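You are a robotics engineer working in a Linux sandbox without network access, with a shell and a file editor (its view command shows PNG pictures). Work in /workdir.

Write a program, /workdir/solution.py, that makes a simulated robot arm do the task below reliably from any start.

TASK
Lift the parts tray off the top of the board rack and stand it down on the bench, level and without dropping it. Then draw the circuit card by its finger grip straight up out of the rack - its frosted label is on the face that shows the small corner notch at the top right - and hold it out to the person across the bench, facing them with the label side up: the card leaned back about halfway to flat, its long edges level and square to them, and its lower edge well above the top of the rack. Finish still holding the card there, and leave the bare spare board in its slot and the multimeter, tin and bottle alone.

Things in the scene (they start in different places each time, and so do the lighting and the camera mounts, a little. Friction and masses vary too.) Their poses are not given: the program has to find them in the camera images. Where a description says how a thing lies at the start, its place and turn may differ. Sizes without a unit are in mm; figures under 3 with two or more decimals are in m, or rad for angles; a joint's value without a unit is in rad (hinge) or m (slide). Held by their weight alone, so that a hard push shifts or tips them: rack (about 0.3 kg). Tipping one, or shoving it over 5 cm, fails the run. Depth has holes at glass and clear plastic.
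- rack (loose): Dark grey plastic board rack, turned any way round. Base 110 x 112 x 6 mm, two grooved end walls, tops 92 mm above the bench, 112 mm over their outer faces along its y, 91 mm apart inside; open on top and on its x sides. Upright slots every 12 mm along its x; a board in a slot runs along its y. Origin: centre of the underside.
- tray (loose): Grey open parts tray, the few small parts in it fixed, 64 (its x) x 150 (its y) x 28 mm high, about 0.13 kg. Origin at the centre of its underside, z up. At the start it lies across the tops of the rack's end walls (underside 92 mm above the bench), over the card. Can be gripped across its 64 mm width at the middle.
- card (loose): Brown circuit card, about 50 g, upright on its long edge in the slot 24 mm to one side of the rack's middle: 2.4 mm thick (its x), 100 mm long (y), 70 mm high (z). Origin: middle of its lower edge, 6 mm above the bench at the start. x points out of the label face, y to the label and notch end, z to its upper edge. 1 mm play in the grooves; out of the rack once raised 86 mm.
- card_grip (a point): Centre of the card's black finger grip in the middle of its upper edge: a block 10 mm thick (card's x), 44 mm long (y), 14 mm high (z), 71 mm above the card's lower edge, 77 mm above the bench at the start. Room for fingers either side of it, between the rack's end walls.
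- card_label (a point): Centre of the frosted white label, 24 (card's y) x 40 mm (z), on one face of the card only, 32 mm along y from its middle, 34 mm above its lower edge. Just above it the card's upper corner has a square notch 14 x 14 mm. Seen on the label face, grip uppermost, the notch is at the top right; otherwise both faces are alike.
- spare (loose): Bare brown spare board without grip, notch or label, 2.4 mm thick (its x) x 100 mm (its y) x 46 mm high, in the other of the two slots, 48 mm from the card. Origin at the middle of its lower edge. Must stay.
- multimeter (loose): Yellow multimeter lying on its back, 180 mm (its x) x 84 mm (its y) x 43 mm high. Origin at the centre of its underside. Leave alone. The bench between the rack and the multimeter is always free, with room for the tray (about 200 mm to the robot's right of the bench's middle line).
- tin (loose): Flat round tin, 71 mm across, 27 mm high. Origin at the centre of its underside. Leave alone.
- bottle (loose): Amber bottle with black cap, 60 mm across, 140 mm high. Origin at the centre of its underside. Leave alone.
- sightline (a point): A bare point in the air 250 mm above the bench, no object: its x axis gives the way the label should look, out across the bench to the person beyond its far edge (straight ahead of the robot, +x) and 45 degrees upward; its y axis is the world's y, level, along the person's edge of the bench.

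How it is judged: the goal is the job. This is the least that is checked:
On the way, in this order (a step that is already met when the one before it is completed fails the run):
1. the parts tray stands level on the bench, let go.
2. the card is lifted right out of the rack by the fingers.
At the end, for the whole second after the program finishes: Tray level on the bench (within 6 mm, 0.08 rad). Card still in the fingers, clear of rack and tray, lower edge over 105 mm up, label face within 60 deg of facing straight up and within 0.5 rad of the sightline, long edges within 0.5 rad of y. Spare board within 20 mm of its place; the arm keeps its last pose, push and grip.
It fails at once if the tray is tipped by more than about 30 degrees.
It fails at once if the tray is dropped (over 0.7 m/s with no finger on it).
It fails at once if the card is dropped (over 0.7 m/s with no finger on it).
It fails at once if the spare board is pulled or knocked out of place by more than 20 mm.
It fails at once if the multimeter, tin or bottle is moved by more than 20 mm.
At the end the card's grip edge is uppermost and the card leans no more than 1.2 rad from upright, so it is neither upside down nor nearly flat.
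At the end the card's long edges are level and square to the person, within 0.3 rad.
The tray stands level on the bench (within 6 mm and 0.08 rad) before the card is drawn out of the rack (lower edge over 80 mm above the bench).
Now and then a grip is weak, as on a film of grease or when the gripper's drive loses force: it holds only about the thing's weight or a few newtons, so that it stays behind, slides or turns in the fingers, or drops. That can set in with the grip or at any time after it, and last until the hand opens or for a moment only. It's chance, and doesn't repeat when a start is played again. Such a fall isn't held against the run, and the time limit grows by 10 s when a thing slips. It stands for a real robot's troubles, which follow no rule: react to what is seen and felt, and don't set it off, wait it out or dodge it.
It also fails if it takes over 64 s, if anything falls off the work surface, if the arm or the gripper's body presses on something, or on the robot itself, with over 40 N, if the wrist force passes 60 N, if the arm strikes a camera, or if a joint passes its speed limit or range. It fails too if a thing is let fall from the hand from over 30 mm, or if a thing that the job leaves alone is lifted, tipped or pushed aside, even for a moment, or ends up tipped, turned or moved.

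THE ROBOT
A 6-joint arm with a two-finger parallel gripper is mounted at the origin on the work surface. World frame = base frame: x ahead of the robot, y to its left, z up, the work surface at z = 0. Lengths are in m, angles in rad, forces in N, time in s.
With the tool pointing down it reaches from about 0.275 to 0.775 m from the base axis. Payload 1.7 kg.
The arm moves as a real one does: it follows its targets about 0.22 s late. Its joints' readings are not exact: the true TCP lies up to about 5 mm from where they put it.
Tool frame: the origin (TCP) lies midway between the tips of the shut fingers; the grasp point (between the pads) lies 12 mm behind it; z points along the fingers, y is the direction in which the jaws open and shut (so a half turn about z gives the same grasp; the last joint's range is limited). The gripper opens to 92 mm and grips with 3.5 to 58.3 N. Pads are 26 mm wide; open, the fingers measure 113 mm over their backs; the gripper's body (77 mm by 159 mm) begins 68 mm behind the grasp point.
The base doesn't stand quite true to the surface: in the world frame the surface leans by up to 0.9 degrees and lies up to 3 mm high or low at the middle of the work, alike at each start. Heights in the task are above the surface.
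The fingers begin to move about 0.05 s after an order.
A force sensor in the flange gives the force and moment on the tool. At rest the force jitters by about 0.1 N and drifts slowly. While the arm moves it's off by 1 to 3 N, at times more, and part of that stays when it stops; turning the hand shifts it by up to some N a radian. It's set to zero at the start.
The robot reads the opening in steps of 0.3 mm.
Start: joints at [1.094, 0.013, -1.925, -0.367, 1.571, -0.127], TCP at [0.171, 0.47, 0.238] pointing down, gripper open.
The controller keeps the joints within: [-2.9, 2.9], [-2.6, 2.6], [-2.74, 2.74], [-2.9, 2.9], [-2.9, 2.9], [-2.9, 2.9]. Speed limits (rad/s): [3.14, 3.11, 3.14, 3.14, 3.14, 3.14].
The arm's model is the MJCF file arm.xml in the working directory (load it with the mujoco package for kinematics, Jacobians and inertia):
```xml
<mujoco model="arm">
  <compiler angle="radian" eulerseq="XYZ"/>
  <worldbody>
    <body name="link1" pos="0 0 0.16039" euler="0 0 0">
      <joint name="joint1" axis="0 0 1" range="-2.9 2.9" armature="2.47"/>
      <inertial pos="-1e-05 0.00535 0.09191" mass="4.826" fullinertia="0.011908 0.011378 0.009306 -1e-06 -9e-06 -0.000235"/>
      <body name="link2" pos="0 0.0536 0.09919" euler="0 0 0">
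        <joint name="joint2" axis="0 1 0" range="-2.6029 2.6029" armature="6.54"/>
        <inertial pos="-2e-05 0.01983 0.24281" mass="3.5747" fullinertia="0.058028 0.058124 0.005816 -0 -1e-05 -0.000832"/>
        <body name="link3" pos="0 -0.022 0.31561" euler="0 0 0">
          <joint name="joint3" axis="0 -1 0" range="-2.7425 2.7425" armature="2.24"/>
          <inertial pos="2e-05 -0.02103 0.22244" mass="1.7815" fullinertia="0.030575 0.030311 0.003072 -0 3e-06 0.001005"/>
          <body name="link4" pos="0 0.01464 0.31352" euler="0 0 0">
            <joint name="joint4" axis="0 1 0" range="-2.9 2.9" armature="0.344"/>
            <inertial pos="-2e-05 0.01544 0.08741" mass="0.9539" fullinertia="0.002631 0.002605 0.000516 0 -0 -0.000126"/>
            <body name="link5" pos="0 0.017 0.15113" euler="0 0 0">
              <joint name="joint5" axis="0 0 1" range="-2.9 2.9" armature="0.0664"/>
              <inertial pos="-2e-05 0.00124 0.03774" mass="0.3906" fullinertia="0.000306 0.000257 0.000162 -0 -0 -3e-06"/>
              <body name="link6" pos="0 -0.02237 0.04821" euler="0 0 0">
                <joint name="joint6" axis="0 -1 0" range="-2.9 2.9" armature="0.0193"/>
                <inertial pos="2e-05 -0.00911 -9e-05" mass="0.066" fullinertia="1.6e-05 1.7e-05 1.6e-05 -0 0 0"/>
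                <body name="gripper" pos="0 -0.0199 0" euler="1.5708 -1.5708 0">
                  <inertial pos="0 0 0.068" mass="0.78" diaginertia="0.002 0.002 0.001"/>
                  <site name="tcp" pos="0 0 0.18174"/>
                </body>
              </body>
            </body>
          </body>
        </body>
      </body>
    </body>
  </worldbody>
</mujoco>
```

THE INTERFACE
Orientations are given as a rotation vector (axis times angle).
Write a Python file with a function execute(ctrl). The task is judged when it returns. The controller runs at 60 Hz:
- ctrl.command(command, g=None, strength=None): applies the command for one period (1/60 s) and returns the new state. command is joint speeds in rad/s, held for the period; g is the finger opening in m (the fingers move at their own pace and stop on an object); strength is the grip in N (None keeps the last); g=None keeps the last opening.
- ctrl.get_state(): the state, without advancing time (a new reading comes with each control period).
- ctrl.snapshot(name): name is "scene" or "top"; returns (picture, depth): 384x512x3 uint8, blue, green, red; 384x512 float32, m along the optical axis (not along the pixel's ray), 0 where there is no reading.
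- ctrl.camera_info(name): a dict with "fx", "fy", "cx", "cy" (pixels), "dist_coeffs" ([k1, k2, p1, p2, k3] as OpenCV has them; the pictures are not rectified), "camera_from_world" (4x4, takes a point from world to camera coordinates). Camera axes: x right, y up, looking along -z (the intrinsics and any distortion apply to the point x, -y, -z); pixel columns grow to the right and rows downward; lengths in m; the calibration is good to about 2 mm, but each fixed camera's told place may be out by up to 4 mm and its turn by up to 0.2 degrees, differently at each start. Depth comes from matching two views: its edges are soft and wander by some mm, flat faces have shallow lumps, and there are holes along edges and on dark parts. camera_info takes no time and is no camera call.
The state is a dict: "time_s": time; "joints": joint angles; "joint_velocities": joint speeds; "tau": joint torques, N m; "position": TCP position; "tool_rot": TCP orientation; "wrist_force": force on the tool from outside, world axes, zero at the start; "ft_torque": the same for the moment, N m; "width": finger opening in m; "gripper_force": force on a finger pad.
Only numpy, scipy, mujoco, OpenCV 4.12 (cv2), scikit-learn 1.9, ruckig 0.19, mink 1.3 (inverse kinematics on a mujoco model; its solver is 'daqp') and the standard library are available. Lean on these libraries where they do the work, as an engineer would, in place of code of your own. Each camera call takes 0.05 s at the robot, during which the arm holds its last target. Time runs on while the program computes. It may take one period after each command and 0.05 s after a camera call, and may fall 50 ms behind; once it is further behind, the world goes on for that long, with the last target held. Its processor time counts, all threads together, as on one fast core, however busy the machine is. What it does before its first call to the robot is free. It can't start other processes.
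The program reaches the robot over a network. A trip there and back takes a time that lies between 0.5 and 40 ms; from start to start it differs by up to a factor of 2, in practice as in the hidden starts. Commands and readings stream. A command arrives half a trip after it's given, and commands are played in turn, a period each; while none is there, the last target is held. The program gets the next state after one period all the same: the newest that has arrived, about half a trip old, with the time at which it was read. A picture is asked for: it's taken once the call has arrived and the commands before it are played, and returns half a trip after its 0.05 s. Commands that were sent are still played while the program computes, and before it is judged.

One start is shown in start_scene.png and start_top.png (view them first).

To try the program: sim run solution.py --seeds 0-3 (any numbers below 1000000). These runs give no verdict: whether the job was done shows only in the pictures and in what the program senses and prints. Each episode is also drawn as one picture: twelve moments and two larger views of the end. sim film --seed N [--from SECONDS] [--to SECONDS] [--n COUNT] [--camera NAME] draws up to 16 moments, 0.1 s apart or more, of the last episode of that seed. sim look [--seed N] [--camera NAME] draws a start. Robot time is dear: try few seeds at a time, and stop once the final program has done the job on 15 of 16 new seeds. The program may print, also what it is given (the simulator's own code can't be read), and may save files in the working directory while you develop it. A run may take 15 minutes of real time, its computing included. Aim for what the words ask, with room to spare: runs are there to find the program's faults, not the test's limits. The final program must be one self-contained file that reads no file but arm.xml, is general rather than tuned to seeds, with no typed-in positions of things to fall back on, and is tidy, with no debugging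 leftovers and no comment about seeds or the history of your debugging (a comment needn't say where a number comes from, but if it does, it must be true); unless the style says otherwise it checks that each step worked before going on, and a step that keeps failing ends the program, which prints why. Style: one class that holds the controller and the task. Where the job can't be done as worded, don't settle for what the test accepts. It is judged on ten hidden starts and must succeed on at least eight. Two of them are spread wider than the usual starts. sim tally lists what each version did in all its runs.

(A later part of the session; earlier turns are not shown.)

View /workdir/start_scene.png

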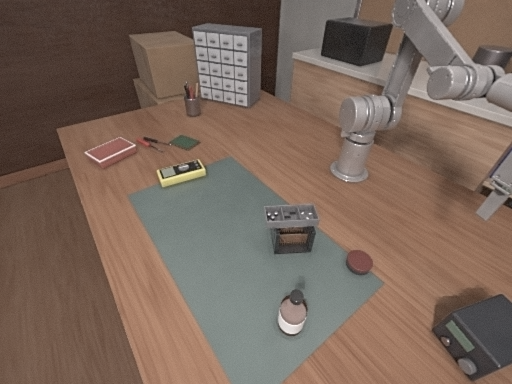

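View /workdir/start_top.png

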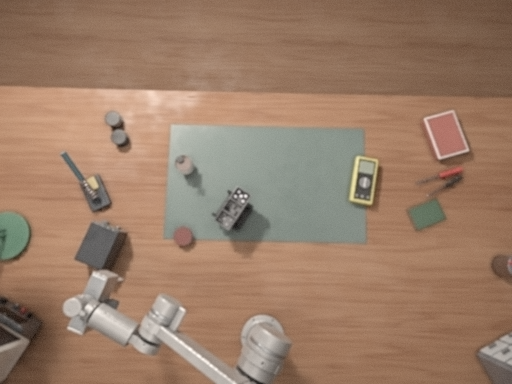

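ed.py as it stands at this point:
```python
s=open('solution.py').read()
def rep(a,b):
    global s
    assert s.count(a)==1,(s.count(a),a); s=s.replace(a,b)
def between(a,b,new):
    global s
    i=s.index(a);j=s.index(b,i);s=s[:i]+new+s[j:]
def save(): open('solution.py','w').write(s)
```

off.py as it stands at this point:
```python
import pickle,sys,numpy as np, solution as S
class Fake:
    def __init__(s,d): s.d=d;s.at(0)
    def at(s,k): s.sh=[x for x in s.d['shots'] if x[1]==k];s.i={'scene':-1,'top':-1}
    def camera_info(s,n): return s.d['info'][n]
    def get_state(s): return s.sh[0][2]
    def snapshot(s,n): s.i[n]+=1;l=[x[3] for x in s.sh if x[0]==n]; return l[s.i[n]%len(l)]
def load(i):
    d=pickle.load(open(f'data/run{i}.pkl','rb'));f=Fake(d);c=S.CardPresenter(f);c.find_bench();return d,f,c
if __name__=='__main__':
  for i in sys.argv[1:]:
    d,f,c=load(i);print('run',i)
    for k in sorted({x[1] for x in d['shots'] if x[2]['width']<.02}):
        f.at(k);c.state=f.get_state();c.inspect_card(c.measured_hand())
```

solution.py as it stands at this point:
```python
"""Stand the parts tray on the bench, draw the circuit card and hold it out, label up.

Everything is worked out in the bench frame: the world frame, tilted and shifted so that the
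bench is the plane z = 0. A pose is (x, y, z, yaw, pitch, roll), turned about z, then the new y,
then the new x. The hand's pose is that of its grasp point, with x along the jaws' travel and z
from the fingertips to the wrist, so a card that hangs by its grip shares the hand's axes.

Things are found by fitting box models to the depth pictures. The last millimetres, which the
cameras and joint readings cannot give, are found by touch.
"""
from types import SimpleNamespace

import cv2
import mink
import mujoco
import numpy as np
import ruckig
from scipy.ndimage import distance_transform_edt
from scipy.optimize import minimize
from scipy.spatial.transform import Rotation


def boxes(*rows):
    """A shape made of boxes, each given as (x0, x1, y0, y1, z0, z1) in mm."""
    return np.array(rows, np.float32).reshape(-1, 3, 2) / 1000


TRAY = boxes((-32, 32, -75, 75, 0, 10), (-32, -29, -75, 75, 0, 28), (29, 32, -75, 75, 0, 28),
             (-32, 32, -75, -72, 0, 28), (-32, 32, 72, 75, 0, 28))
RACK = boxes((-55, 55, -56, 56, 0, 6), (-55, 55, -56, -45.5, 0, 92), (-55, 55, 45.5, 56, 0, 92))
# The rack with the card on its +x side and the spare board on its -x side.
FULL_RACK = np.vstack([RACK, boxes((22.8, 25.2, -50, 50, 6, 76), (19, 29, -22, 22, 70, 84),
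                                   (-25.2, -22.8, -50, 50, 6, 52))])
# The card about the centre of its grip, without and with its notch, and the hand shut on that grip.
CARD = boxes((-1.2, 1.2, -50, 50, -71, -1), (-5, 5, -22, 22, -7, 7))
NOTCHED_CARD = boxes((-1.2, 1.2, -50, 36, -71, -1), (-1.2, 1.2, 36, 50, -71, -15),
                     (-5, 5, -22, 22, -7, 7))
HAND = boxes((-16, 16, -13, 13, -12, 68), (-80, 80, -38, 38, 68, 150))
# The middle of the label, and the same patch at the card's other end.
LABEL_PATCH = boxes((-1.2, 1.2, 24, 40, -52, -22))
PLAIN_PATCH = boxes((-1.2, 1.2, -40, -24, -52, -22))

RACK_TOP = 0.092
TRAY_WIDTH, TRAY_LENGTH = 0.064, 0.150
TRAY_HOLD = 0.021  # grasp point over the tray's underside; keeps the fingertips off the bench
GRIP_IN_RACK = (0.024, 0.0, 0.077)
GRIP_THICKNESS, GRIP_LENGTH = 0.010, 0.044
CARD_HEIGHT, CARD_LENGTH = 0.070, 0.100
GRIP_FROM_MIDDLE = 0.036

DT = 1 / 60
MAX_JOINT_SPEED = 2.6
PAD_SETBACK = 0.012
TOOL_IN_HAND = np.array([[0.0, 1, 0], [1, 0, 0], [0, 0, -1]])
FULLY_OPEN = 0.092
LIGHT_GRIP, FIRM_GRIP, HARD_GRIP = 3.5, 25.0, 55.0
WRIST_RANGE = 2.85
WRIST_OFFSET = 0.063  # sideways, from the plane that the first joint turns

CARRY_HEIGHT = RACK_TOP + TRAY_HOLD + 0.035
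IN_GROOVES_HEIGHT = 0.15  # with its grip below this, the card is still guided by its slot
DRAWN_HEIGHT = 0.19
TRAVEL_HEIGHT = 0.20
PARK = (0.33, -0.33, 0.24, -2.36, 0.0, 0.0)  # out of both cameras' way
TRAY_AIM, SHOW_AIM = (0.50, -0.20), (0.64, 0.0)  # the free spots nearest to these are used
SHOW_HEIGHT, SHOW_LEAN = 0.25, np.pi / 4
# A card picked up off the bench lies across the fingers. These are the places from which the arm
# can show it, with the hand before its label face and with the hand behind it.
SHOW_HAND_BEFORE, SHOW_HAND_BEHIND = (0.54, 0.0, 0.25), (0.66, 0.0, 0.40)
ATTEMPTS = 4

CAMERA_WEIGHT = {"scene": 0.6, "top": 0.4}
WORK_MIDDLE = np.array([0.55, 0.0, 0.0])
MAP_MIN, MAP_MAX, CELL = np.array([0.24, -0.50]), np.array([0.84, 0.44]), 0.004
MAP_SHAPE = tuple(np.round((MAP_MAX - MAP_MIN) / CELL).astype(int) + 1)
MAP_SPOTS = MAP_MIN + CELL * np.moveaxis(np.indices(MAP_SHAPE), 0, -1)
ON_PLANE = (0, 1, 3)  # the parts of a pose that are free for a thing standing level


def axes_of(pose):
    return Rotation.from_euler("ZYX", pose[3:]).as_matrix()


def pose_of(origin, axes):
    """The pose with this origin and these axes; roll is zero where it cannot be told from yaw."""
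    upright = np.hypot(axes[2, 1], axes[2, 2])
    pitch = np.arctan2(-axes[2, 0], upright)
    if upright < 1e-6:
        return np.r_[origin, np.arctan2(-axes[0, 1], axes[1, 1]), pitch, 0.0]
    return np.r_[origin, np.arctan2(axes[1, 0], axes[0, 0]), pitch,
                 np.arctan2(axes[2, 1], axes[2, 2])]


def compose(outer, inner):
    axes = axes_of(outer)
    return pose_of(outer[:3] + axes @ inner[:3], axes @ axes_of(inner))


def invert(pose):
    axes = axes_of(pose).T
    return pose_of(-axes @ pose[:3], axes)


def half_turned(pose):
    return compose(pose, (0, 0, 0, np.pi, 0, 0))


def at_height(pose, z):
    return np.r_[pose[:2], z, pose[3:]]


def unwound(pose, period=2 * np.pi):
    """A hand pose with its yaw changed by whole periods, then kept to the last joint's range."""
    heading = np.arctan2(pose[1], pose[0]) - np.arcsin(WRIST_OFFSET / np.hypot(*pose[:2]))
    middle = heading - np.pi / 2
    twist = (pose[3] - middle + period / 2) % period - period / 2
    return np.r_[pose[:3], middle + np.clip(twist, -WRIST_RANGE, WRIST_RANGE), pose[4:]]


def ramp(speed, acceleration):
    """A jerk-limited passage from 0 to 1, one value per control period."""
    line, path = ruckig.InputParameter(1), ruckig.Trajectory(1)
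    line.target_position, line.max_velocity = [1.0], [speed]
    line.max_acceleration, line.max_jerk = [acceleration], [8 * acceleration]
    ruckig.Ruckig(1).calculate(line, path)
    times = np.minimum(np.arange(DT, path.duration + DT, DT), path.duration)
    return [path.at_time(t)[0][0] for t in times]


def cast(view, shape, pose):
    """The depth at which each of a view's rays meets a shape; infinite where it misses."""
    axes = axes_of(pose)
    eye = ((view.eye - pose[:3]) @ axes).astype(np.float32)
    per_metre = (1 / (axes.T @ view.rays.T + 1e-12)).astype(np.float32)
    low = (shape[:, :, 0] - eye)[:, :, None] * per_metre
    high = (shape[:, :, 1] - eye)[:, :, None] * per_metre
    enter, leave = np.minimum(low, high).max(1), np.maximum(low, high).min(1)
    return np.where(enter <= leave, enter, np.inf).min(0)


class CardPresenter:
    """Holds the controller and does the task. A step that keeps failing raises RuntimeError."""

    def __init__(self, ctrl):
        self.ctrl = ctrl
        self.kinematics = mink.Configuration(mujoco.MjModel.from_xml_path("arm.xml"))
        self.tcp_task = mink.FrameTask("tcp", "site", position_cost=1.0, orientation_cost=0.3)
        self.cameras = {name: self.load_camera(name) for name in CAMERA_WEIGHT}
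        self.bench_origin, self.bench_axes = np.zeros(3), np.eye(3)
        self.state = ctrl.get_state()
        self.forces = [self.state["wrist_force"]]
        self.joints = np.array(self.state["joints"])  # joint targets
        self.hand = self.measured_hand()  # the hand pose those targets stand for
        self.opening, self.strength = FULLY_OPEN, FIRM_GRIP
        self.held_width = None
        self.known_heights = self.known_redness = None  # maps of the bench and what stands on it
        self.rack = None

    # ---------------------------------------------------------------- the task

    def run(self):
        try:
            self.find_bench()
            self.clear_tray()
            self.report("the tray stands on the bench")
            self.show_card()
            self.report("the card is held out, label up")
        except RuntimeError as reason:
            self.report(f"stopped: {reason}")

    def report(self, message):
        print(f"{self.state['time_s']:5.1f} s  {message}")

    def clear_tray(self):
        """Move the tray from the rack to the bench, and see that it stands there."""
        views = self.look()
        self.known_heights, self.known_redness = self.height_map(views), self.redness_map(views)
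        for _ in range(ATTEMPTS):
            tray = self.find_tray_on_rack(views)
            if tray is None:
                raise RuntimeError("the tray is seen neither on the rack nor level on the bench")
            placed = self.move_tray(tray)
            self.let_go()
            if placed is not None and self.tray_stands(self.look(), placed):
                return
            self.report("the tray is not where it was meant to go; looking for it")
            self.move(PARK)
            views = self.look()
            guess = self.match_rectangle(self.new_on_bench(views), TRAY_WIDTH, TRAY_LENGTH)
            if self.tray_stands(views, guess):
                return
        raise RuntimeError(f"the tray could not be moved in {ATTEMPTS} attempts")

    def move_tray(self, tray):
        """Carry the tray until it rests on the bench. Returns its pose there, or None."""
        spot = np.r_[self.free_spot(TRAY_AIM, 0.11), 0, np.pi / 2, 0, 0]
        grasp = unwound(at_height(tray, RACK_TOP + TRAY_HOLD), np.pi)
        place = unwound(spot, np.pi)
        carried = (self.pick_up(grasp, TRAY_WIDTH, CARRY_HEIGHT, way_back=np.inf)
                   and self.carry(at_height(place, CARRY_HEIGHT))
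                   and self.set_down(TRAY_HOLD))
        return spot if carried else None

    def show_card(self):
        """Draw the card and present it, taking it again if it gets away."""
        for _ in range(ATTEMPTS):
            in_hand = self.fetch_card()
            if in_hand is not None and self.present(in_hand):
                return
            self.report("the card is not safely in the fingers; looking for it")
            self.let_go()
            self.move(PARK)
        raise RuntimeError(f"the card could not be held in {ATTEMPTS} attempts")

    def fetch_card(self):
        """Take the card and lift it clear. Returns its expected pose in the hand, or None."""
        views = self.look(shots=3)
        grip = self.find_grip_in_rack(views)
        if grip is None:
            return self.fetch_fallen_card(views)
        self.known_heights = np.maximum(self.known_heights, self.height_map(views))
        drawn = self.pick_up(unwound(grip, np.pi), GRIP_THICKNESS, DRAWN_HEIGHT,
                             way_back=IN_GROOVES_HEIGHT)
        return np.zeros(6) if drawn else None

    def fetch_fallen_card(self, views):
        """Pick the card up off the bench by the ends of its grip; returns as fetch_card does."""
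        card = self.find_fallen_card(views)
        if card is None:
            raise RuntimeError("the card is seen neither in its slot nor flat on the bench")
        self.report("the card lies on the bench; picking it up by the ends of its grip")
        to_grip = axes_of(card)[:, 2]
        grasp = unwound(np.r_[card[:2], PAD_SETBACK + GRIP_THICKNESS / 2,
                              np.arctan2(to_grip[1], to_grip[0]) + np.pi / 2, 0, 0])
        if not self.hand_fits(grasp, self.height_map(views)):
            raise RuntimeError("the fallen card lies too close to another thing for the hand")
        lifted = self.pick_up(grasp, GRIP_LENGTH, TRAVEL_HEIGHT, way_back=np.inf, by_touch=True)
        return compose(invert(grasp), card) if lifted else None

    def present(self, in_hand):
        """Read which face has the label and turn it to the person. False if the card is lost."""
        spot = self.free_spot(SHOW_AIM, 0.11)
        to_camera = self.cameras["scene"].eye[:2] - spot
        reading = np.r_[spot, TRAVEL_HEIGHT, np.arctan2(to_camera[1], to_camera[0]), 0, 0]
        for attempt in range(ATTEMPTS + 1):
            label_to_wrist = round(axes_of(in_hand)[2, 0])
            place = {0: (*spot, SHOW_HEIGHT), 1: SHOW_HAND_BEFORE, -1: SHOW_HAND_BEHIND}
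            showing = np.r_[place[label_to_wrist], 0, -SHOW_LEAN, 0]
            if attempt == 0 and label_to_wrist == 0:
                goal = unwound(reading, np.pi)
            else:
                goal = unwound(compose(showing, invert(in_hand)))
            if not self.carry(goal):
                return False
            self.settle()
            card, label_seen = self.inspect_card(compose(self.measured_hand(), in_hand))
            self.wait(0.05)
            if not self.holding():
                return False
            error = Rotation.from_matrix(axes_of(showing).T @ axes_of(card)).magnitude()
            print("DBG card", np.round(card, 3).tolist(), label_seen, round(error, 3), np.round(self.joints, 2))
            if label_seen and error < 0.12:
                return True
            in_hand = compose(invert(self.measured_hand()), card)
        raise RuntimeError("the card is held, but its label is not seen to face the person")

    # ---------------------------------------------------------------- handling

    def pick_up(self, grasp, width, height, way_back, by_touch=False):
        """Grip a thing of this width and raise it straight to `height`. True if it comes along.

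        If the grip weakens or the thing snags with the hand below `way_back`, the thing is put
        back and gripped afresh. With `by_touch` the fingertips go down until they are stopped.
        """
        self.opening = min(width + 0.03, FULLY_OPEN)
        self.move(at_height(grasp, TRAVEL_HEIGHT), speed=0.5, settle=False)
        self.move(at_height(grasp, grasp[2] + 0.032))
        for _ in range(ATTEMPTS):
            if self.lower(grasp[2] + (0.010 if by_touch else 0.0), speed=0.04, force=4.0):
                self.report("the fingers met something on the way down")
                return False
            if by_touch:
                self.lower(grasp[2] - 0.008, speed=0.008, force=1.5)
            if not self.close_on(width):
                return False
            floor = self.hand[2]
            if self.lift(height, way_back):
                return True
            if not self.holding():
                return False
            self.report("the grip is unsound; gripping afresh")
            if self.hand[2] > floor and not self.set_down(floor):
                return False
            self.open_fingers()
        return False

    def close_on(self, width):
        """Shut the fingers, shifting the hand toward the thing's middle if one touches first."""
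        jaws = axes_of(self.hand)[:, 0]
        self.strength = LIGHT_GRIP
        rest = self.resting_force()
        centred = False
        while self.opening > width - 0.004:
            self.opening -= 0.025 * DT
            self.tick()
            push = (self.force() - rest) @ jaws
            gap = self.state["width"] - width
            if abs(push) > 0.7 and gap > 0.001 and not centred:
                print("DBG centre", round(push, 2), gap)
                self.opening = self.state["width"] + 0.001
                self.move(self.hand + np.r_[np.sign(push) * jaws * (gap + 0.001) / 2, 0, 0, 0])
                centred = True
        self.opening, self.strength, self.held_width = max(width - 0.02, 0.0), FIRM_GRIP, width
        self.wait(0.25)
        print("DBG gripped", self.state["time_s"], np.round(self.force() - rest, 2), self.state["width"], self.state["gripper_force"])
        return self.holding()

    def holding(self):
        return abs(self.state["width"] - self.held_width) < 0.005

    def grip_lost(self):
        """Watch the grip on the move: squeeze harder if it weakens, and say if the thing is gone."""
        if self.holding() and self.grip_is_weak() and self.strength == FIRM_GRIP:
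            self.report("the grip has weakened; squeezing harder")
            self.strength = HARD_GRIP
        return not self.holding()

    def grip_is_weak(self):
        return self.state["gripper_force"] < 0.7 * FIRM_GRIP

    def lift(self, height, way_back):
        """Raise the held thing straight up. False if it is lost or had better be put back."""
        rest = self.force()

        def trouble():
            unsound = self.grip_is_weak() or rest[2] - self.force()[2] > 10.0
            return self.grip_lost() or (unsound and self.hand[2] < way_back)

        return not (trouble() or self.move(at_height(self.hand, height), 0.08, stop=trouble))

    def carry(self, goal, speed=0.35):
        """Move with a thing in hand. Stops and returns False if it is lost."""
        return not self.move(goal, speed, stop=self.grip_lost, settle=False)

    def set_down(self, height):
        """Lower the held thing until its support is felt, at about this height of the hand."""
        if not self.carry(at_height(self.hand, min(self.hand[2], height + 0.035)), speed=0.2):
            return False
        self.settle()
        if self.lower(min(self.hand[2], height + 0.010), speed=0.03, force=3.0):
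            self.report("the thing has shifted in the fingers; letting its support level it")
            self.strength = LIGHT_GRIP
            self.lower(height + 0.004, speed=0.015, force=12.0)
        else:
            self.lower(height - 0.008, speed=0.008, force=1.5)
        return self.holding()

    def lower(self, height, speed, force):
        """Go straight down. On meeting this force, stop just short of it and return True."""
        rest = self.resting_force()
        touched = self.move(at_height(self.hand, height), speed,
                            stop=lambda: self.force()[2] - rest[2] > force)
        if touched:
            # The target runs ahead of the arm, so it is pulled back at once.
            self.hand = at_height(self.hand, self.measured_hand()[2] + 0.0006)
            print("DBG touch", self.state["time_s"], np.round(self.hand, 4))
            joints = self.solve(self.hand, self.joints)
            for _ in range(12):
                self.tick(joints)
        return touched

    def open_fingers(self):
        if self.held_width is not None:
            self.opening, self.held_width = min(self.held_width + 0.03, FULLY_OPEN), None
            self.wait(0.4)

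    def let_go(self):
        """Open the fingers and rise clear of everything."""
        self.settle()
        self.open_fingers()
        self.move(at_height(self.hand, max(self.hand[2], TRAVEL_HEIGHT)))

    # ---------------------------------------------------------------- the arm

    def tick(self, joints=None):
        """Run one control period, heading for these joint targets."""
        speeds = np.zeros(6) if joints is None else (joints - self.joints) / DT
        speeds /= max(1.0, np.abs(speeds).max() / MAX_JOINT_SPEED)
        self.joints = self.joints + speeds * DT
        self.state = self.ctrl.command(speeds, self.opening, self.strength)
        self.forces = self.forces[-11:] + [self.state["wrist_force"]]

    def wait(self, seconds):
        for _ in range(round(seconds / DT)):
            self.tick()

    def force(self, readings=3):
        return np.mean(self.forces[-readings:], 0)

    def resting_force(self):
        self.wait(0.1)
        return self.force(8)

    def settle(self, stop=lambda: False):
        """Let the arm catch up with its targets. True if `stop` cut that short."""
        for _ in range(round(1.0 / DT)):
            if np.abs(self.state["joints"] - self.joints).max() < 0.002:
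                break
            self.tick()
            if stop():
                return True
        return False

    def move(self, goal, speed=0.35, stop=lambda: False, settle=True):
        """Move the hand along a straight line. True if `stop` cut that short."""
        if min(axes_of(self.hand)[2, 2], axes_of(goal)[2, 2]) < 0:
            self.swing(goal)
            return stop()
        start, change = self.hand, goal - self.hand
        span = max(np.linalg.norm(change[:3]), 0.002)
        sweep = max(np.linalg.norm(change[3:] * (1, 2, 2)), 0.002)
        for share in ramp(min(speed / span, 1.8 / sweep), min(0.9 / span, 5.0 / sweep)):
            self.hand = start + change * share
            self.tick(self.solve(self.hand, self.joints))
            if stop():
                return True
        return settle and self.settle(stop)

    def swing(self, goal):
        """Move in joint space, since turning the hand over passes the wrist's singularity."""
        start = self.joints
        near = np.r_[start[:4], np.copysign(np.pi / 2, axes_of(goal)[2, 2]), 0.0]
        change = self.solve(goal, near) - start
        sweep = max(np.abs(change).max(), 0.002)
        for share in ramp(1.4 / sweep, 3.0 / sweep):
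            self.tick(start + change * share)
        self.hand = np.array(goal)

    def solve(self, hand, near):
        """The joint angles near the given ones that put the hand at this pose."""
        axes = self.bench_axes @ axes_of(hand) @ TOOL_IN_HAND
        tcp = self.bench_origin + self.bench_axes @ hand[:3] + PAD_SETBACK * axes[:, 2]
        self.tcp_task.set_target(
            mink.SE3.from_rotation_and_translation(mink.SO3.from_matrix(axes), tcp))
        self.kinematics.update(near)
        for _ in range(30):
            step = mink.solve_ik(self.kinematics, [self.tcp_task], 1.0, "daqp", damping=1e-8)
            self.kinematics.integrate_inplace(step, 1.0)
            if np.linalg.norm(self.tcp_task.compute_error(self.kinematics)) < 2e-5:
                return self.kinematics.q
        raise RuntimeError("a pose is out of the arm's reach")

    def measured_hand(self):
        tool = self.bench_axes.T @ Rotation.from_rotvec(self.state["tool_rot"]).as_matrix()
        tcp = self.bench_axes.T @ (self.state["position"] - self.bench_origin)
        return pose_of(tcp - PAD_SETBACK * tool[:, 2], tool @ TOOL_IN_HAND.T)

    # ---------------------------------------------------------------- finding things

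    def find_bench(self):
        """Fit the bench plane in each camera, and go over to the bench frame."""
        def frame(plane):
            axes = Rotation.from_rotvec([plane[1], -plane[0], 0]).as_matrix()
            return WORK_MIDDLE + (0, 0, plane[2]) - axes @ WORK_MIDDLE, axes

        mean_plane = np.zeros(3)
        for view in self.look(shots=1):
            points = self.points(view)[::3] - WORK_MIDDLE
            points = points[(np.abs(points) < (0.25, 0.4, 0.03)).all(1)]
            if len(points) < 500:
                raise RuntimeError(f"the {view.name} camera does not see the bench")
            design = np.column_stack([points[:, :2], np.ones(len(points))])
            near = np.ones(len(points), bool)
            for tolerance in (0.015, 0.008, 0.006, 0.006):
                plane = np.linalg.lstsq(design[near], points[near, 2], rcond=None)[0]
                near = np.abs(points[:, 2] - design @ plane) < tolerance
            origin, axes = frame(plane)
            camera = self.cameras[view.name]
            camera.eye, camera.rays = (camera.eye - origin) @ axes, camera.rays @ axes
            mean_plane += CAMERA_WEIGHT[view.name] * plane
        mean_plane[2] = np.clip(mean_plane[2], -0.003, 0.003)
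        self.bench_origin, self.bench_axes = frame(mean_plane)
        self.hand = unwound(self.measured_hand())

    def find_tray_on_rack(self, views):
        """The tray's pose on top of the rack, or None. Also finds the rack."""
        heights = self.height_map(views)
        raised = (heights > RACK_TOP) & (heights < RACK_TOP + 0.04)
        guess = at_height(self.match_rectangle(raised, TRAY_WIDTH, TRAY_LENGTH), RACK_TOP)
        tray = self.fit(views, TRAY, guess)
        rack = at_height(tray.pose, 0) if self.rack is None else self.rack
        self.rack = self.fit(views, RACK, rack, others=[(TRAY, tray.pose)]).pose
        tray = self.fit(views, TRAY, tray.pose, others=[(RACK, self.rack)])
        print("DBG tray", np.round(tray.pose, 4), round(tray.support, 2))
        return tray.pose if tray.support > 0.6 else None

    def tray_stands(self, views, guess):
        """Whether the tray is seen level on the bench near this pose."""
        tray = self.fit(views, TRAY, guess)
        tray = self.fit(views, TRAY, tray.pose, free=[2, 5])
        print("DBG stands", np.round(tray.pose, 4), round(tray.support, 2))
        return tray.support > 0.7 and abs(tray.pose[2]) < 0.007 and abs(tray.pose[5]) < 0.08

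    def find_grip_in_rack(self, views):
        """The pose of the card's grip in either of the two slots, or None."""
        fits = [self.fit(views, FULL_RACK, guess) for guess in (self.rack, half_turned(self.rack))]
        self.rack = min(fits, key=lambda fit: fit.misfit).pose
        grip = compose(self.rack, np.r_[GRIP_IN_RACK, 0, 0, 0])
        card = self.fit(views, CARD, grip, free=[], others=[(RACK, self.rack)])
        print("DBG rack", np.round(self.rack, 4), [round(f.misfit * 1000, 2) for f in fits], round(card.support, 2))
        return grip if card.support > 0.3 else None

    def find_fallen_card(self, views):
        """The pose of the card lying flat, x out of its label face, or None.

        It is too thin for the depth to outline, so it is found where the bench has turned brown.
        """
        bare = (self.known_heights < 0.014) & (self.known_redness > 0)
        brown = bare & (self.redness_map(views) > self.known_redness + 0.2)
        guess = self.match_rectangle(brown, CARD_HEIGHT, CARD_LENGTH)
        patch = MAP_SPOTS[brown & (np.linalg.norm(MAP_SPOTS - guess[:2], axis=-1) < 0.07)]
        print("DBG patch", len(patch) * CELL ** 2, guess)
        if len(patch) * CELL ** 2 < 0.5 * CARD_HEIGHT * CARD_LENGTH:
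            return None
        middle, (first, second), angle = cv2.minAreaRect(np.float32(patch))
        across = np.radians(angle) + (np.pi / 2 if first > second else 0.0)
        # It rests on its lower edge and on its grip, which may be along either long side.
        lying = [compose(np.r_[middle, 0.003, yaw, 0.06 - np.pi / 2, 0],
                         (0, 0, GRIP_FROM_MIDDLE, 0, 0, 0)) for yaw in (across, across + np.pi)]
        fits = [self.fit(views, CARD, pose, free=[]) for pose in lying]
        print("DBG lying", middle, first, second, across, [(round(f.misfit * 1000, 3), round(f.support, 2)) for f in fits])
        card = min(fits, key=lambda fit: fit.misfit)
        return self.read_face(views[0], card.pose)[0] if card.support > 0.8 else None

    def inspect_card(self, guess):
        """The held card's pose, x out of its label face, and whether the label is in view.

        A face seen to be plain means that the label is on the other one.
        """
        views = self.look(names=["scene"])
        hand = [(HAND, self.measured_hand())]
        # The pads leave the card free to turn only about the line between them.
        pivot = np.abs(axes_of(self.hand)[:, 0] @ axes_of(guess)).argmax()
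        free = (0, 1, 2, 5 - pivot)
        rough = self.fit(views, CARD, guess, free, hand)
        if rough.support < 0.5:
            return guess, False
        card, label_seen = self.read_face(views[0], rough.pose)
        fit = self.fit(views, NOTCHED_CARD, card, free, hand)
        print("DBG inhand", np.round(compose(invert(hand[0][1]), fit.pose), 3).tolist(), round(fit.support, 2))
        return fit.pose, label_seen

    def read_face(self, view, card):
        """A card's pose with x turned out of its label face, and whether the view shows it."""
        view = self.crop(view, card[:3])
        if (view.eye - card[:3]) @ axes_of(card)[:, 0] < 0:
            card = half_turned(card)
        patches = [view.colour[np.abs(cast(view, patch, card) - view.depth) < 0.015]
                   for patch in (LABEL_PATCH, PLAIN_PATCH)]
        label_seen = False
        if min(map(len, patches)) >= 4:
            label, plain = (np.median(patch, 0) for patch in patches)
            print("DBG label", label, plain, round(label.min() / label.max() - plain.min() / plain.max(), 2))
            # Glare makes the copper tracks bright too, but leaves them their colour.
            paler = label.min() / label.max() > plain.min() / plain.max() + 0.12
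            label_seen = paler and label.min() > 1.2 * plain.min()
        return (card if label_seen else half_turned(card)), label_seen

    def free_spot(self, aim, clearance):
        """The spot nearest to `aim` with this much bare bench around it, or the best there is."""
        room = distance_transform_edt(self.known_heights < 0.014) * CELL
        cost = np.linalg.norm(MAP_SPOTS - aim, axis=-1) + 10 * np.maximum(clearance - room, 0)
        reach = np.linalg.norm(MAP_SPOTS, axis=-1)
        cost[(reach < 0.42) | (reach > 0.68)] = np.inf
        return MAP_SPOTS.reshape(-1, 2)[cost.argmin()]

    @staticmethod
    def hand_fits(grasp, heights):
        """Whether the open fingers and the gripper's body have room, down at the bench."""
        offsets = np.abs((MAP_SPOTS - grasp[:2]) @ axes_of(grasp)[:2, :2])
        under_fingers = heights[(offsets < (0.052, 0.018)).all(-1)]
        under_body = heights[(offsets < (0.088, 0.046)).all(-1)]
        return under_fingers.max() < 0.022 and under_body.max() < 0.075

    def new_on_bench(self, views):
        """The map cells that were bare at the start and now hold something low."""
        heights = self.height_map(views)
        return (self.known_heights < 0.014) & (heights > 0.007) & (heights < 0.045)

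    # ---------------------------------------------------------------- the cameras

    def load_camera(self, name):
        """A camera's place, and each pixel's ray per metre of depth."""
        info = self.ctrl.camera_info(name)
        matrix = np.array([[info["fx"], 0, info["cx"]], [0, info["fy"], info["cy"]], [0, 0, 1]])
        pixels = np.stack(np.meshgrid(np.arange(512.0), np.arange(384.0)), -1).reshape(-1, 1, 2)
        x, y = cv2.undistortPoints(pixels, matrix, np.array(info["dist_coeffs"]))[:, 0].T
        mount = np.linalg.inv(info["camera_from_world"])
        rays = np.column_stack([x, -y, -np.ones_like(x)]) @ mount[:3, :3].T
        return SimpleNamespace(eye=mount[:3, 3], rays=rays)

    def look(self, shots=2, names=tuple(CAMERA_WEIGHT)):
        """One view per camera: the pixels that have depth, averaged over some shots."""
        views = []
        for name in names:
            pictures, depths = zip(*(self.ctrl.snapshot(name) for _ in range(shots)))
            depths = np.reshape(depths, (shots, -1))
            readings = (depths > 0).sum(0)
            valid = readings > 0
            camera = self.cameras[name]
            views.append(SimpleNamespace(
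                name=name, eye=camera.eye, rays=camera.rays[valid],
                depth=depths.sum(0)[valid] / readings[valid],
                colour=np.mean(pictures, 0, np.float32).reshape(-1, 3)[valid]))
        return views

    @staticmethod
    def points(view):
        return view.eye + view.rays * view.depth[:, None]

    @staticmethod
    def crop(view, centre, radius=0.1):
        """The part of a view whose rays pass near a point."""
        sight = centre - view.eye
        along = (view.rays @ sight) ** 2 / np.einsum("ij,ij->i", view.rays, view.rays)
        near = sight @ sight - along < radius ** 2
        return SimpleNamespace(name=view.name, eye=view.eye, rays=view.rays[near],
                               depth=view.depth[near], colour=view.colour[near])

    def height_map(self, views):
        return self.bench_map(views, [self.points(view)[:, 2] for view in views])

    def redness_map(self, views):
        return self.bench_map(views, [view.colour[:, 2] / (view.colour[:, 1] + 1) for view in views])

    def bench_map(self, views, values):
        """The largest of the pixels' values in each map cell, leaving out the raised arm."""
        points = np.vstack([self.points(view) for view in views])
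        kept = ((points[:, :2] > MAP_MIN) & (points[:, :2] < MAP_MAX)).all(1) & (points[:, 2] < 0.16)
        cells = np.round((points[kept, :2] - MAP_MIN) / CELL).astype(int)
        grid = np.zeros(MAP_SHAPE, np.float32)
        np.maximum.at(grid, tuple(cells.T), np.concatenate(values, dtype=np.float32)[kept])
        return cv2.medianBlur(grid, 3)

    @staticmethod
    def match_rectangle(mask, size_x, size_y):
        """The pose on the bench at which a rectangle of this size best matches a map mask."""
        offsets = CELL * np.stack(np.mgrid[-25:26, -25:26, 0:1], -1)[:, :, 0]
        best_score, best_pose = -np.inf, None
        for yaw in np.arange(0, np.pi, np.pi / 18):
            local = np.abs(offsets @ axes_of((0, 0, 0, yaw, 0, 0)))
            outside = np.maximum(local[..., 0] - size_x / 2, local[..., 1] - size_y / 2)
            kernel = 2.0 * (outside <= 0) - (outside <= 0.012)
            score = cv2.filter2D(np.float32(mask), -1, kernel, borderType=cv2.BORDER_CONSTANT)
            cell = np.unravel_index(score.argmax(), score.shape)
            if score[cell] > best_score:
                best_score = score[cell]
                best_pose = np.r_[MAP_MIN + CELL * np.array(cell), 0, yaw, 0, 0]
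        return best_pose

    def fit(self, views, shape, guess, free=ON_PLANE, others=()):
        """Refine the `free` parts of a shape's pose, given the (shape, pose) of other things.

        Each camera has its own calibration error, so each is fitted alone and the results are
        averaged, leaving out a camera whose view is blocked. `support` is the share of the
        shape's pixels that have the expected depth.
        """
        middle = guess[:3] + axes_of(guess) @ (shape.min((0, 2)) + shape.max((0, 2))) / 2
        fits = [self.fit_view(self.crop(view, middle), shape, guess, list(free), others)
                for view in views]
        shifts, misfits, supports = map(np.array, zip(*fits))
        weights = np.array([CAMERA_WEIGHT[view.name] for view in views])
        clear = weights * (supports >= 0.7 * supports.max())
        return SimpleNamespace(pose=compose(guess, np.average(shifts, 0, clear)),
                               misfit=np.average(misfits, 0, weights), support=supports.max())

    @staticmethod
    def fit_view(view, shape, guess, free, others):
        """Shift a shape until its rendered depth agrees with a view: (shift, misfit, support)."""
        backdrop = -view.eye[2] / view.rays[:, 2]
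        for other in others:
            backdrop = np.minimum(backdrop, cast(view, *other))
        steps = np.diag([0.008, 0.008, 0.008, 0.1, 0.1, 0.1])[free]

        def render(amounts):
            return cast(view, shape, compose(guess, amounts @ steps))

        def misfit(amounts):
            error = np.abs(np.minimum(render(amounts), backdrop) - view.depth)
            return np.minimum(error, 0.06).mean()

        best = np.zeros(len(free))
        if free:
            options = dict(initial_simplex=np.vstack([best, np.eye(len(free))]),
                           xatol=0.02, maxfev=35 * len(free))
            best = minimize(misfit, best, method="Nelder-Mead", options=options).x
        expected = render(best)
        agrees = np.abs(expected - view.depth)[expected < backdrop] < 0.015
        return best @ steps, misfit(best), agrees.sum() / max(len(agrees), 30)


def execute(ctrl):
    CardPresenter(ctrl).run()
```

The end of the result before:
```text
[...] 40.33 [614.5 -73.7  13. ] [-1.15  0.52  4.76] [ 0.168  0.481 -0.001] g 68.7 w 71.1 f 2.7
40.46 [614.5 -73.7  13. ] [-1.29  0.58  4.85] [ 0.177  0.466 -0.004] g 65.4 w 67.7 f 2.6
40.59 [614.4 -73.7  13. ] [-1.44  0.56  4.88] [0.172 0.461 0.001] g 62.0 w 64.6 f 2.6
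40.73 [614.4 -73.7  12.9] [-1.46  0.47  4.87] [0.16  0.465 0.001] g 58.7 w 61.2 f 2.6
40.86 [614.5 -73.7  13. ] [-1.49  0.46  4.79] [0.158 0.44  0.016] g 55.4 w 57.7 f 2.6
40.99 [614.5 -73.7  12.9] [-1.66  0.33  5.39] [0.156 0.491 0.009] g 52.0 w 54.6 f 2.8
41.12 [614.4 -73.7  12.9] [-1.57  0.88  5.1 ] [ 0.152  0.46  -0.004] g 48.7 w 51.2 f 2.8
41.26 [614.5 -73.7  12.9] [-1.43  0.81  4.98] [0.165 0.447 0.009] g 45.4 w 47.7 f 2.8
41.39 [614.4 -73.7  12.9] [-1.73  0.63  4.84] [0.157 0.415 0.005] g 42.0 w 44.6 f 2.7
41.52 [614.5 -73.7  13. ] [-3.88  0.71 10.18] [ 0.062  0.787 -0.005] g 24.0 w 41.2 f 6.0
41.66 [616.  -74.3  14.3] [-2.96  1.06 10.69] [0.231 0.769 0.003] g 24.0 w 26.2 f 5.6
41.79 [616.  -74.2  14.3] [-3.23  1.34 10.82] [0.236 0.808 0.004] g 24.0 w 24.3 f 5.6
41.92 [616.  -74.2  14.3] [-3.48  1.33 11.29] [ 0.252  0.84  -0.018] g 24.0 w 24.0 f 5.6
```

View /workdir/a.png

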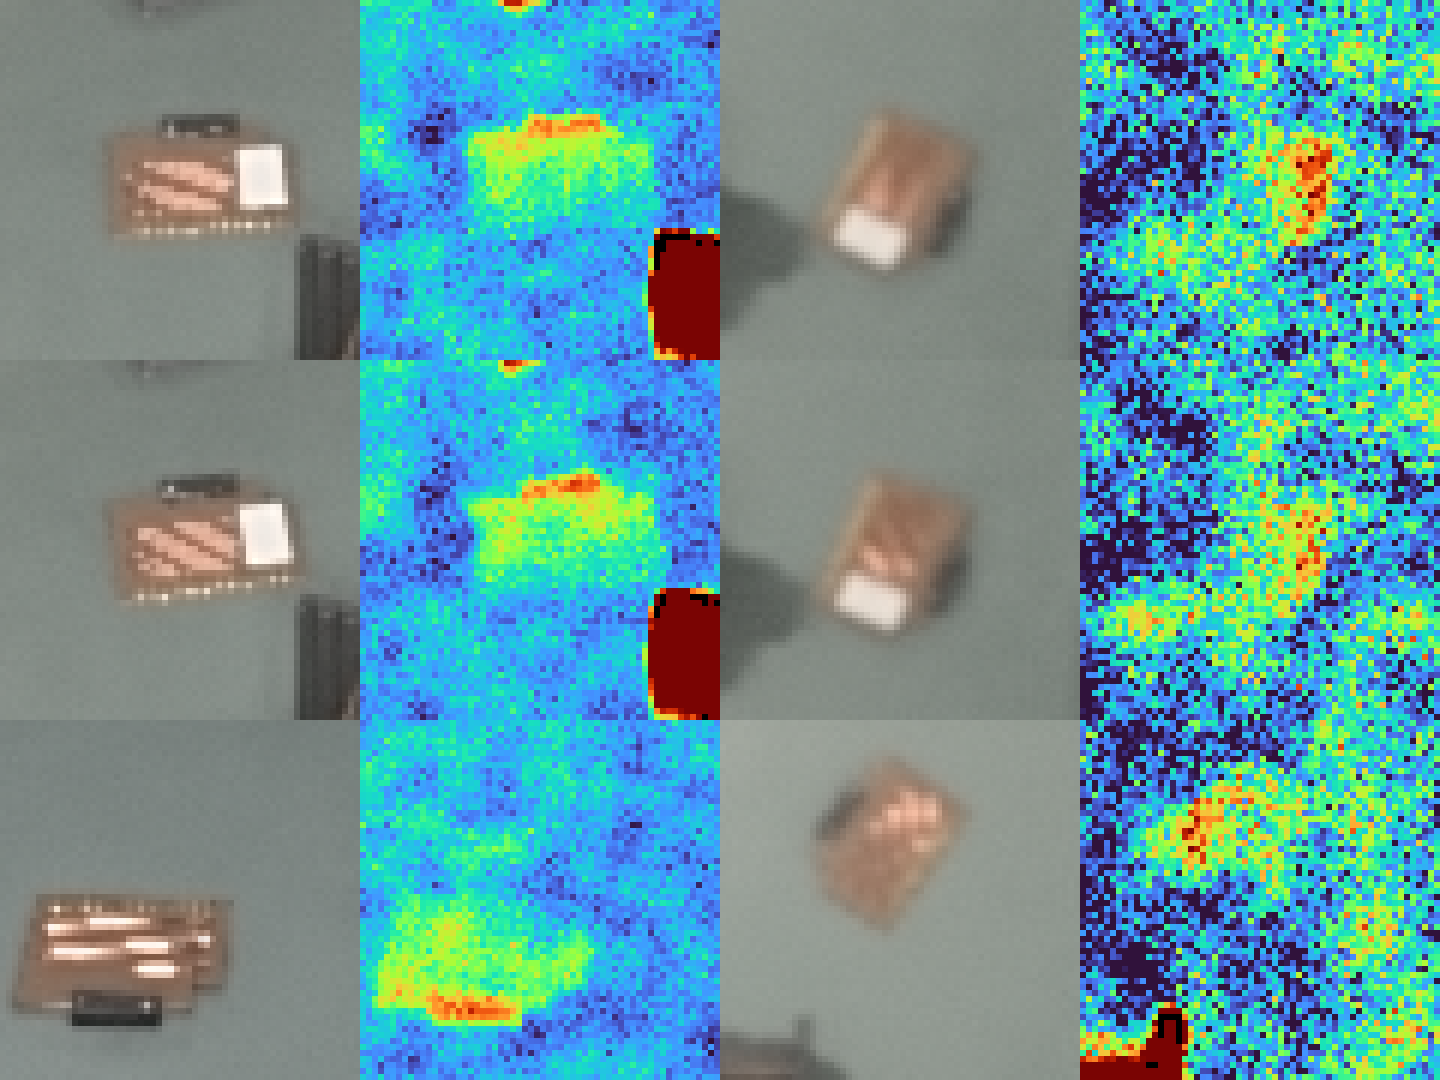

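```bash
cd /workdir; python3 - <<'E'
from ed import *
between('# The card about the centre','# The middle of the label','''# The card's parts, and the hand shut on its grip, all about the centre of that grip.
GRIP = boxes((-5, 5, -22, 22, -7, 7))
CARD = np.vstack([GRIP, boxes((-1.2, 1.2, -50, 50, -71, -1))])
NOTCHED_CARD = np.vstack([GRIP, boxes((-1.2, 1.2, -50, 36, -71, -1),
                                      (-1.2, 1.2, 36, 50, -71, -15))])
HAND = boxes((-16, 16, -13, 13, -12, 68), (-80, 80, -38, 38, 68, 150))
''')
rep('card = self.fit(views, CARD, grip, free=[], others=[(RACK, self.rack)])','card = self.fit(views, GRIP, grip, free=[0], others=[(RACK, self.rack)])')
between('''        guess = self.match_rectangle(brown''','    def inspect_card','''        x, y, _, yaw, _, _ = self.match_rectangle(brown, CARD_HEIGHT, CARD_LENGTH)
        weights = [CAMERA_WEIGHT[view.name] for view in views]
        best_score, best_pose = 0.5, None
        # It rests on its lower edge and on its grip, which may be along either long side.
        for side in (yaw, yaw + np.pi):
            guess = compose(np.r_[x, y, 0.003, side, 0.06 - np.pi / 2, 0],
                            (0, 0, GRIP_FROM_MIDDLE, 0, 0, 0))
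            shifts, scores = zip(*(self.outline_card(self.crop(view, np.r_[x, y, 0]), guess)
                                   for view in views))
            print("DBG lying", np.round(shifts, 3).tolist(), scores)
            if np.average(scores, 0, weights) > best_score:
                best_score = np.average(scores, 0, weights)
                best_pose = compose(guess, np.average(shifts, 0, weights))
        return None if best_pose is None else self.read_face(views[0], best_pose)[0]

    @staticmethod
    def outline_card(view, guess):
        """Shift a card in its own plane onto its colours in a view: (shift, score up to 1)."""
        _, green, red = (view.colour / np.median(view.colour, 0)).T
        board, black = (red > 1.18 * green) | (red > 1.4), red < 0.75

        def mismatch(pose):
            in_grip = np.isfinite(cast(view, GRIP, pose))
            in_board = np.isfinite(cast(view, CARD, pose)) & ~in_grip
            return -sum(share * seen[inside].sum() / max(inside.sum(), 1)
                        for share, seen, inside in ((0.7, board, in_board), (0.3, black, in_grip)))

        shift = search(mismatch, guess, free=(1, 2, 5))
        return shift, -mismatch(compose(guess, shift))

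''')
between('        steps = np.diag','def execute','''
        def misfit(pose):
            error = np.abs(np.minimum(cast(view, shape, pose), backdrop) - view.depth)
            return np.minimum(error, 0.06).mean()

        shift = search(misfit, guess, free)
        best = compose(guess, shift)
        expected = cast(view, shape, best)
        agrees = np.abs(expected - view.depth)[expected < backdrop] < 0.015
        return shift, misfit(best), agrees.sum() / max(len(agrees), 30)


''')
rep('guess, list(free), others)','guess, free, others)')
rep('class CardPresenter','''def search(cost, guess, free):
    """The shift of a pose's `free` parts, in its own frame, that brings `cost` lowest."""
    steps = np.diag([0.008, 0.008, 0.008, 0.1, 0.1, 0.1])[list(free)]
    simplex = np.vstack([np.zeros(len(free)), np.eye(len(free))])
    found = minimize(lambda amounts: cost(compose(guess, amounts @ steps)), simplex[0],
                     method="Nelder-Mead",
                     options=dict(initial_simplex=simplex, xatol=0.02, maxfev=35 * len(free)))
    return found.x @ steps


class CardPresenter''')
rep('if not self.close_on(width):','if not self.close_on(width, centring=not by_touch):')
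rep('''def close_on(self, width):
        """Shut the fingers, shifting the hand toward the thing's middle if one touches first."""''','''def close_on(self, width, centring):
        """Shut the fingers. With `centring`, the hand gives way if one of them touches first."""''')
rep('        centred = False\n','')
rep('if abs(push) > 0.7 and gap > 0.001 and not centred:','if centring and abs(push) > 0.7 and gap > 0.001:')
rep('centred = True','centring = False')
rep('np.median(patch, 0) for','np.percentile(patch, 30, 0) for')
save()
E
cat > off2.py <<'E'
from off import *
for i in ['D14','D15']+list(range(1,17)):
    d,f,c=load(i);print('run',i)
    c.cameras;v=c.look();c.known_heights,c.known_redness=c.height_map(v),c.redness_map(v);c.find_tray_on_rack(v)
    for k in sorted({x[1] for x in d['shots'] if x[0]=='top'})[1:4 if isinstance(i,str) else 2]:
        f.at(k);c.state=f.get_state();v=c.look(3)
        if c.find_grip_in_rack(v) is None: print(c.find_fallen_card(v))
        else:
            c.known_heights=np.maximum(c.known_heights,c.height_map(v))
            if i in(1,2):print('no card:',c.find_fallen_card(v))
E
python3 off2.py | grep -v "DBG tray"; python3 off.py $(seq 0 13) 16 | awk '/label/{printf $NF" "}'
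```

```text
run D14
DBG rack [ 0.6232  0.1679  0.      2.2906 -0.      0.    ] [np.float64(5.11), np.float64(6.31)] 0.74
DBG rack [ 0.6217  0.1686  0.      2.295  -0.      0.    ] [np.float64(5.47), np.float64(5.58)] 0.0
DBG lying [[0.0, -0.002, 0.004, 0.0, 0.0, 0.063], [0.0, 0.001, 0.004, 0.0, 0.0, 0.133]] (np.float64(0.7146233148295004), np.float64(0.7723235001657276))
DBG lying [[0.0, -0.002, 0.001, 0.0, 0.0, 0.097], [0.0, -0.004, 0.005, 0.0, 0.0, -0.006]] (np.float64(0.5997727272727272), np.float64(0.5429906542056074))
DBG label [229.33334 235.5     242.     ] [ 93.333336 112.8      148.      ] 0.32
[ 0.58842642 -0.06681721  0.00539924  1.04719755 -1.51079633  0.09074359]
DBG rack [ 0.6216  0.1684  0.      2.2854 -0.      0.    ] [np.float64(5.59), np.float64(5.68)] 0.0
DBG lying [[0.0, 0.001, 0.009, 0.0, 0.0, -0.015], [0.0, 0.002, 0.008, 0.0, 0.0, 0.015]] (np.float64(0.6996185632549268), np.float64(0.7769729317575295))
DBG lying [[0.0, -0.006, -0.001, 0.0, 0.0, 0.081], [0.0, -0.011, -0.001, 0.0, 0.0, 0.082]] (np.float64(0.5927927927927927), np.float64(0.5442622950819671))
DBG label [229. 236. 244.] [ 93.96667 112.      144.23332] 0.29
[ 0.58893096 -0.06577185  0.00565794  1.04719755 -1.51079633 -0.00281704]
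run D15
DBG rack [ 0.4853  0.1136  0.      3.1294 -0.      0.    ] [np.float64(7.45), np.float64(4.93)] 0.9
DBG rack [ 0.4831  0.1139  0.     -0.0256 -0.      0.    ] [np.float64(6.77), np.float64(6.6)] 0.0
DBG lying [[0.0, -0.004, 0.008, 0.0, 0.0, 0.12], [0.0, -0.004, 0.002, 0.0, 0.0, 0.113]] (np.float64(0.5908360128617364), np.float64(0.5355))
DBG lying [[0.0, -0.004, -0.001, 0.0, 0.0, 0.054], [0.0, -0.009, 0.004, 0.0, 0.0, 0.13]] (np.float64(0.8307371794871794), np.float64(0.6162899262899262))
DBG label [ 88.86667  105.933334 136.93333 ] [ 80.86667  96.26666 128.26666] 0.02
[ 0.69119924  0.04425861  0.00522583  0.87266463  1.51079633 -0.08399885]
DBG rack [ 0.483   0.1137  0.     -0.0327 -0.      0.    ] [np.float64(6.78), np.float64(6.94)] 0.0
DBG lying [[0.0, -0.004, 0.008, 0.0, 0.0, 0.131], [0.0, -0.002, 0.002, 0.0, 0.0, 0.08]] (np.float64(0.5904838709677419), np.float64(0.54775))
DBG lying [[0.0, -0.005, -0.003, 0.0, 0.0, 0.109], [0.0, -0.01, 0.002, 0.0, 0.0, 0.18]] (np.float64(0.8377041539264672), np.float64(0.6230900243309002))
DBG label [ 89.23334  106.566666 137.93333 ] [ 81.4       98.799995 131.06667 ] 0.03
[ 0.68895998  0.04337174  0.00509855  0.87266463  1.51079633 -0.13710078]
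run 1
DBG rack [ 0.5985  0.2017  0.      0.0068 -0.      0.    ] [np.float64(4.45), np.float64(6.98)] 0.83
DBG lying [[0.0, 0.087, -0.085, 0.0, 0.0, -1.005], [0.0, 0.0, 0.0, 0.0, 0.0, 0.0]] (np.float64(0.662596216311987), np.float64(0.0))
DBG lying [[0.0, -0.042, 0.067, 0.0, 0.0, -0.563], [0.0, -0.056, -0.011, 0.0, 0.0, 0.226]] (np.float64(0.6622838263383408), np.float64(0.3))
DBG label [ 73.26667   80.333336 111.6     ] [108.4     111.46667 109.36667] -0.32
no card: [ 4.07558665e-01  3.15720640e-01  7.29867957e-03 -1.74856144e-15
  1.51079633e+00  2.47646188e-01]
run 2
DBG rack [ 0.5909  0.0886  0.      0.5469 -0.      0.    ] [np.float64(4.98), np.float64(8.4)] 0.87
DBG lying [[0.0, 0.0, 0.0, 0.0, 0.0, 0.0], [0.0, 0.0, 0.0, 0.0, 0.0, 0.0]] (np.float64(0.0), np.float64(0.0))
DBG lying [[0.0, 0.0, 0.0, 0.0, 0.0, 0.0], [0.0, 0.0, 0.0, 0.0, 0.0, 0.0]] (np.float64(0.0), np.float64(0.0))
no card: None
run 3
DBG rack [ 0.5475  0.0954  0.     -2.7607 -0.      0.    ] [np.float64(8.12), np.float64(4.98)] 0.85
run 4
DBG rack [ 0.5914  0.036   0.      0.7562 -0.      0.    ] [np.float64(5.42), np.float64(9.23)] 0.88
run 5
DBG rack [ 0.5457  0.0754  0.     -1.6043 -0.      0.    ] [np.float64(7.74), np.float64(4.99)] 0.86
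run 6
DBG rack [ 0.5248  0.0696  0.     -0.3939 -0.      0.    ] [np.float64(6.62), np.float64(5.27)] 0.61
run 7
DBG rack [ 0.5867  0.0883  0.      1.1691 -0.      0.    ] [np.float64(4.85), np.float64(8.52)] 0.89
run 8
DBG rack [ 0.4732  0.0781  0.      1.5426 -0.      0.    ] [np.float64(5.07), np.float64(7.55)] 0.92
run 9
DBG rack [ 0.6374 -0.0249  0.      1.2558 -0.      0.    ] [np.float64(5.74), np.float64(9.75)] 0.95
run 10
DBG rack [ 0.5198 -0.0451  0.      0.4928 -0.      0.    ] [np.float64(5.97), np.float64(9.03)] 0.9
run 11
DBG rack [ 0.4734  0.0033  0.     -2.9824 -0.      0.    ] [np.float64(19.83), np.float64(19.05)] 0.68
run 12
DBG rack [ 0.4351  0.0843  0.      1.2036 -0.      0.    ] [np.float64(5.12), np.float64(8.49)] 0.92
run 13
DBG rack [ 0.5782  0.0466  0.      1.651  -0.      0.    ] [np.float64(4.63), np.float64(7.4)] 0.93
run 14
DBG rack [ 0.6232  0.1679  0.      2.2906 -0.      0.    ] [np.float64(5.11), np.float64(6.31)] 0.74
run 15
DBG rack [ 0.4853  0.1136  0.      3.1294 -0.      0.    ] [np.float64(7.45), np.float64(4.93)] 0.9
run 16
DBG rack [ 0.6082 -0.0076  0.      2.4079 -0.      0.    ] [np.float64(5.79), np.float64(7.33)] 0.67
-0.04 0.29 0.27 0.32 0.34 -0.07 0.25 0.38 0.33 -0.0 -0.01 0.27 0.24 0.05 0.32 -0.03 0.3 -0.05 0.25 0.3 0.24 0.34 0.34 -0.05 0.24 -0.02 0.32 0.03 0.3 -0.0 0.32 0.0 0.35
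```

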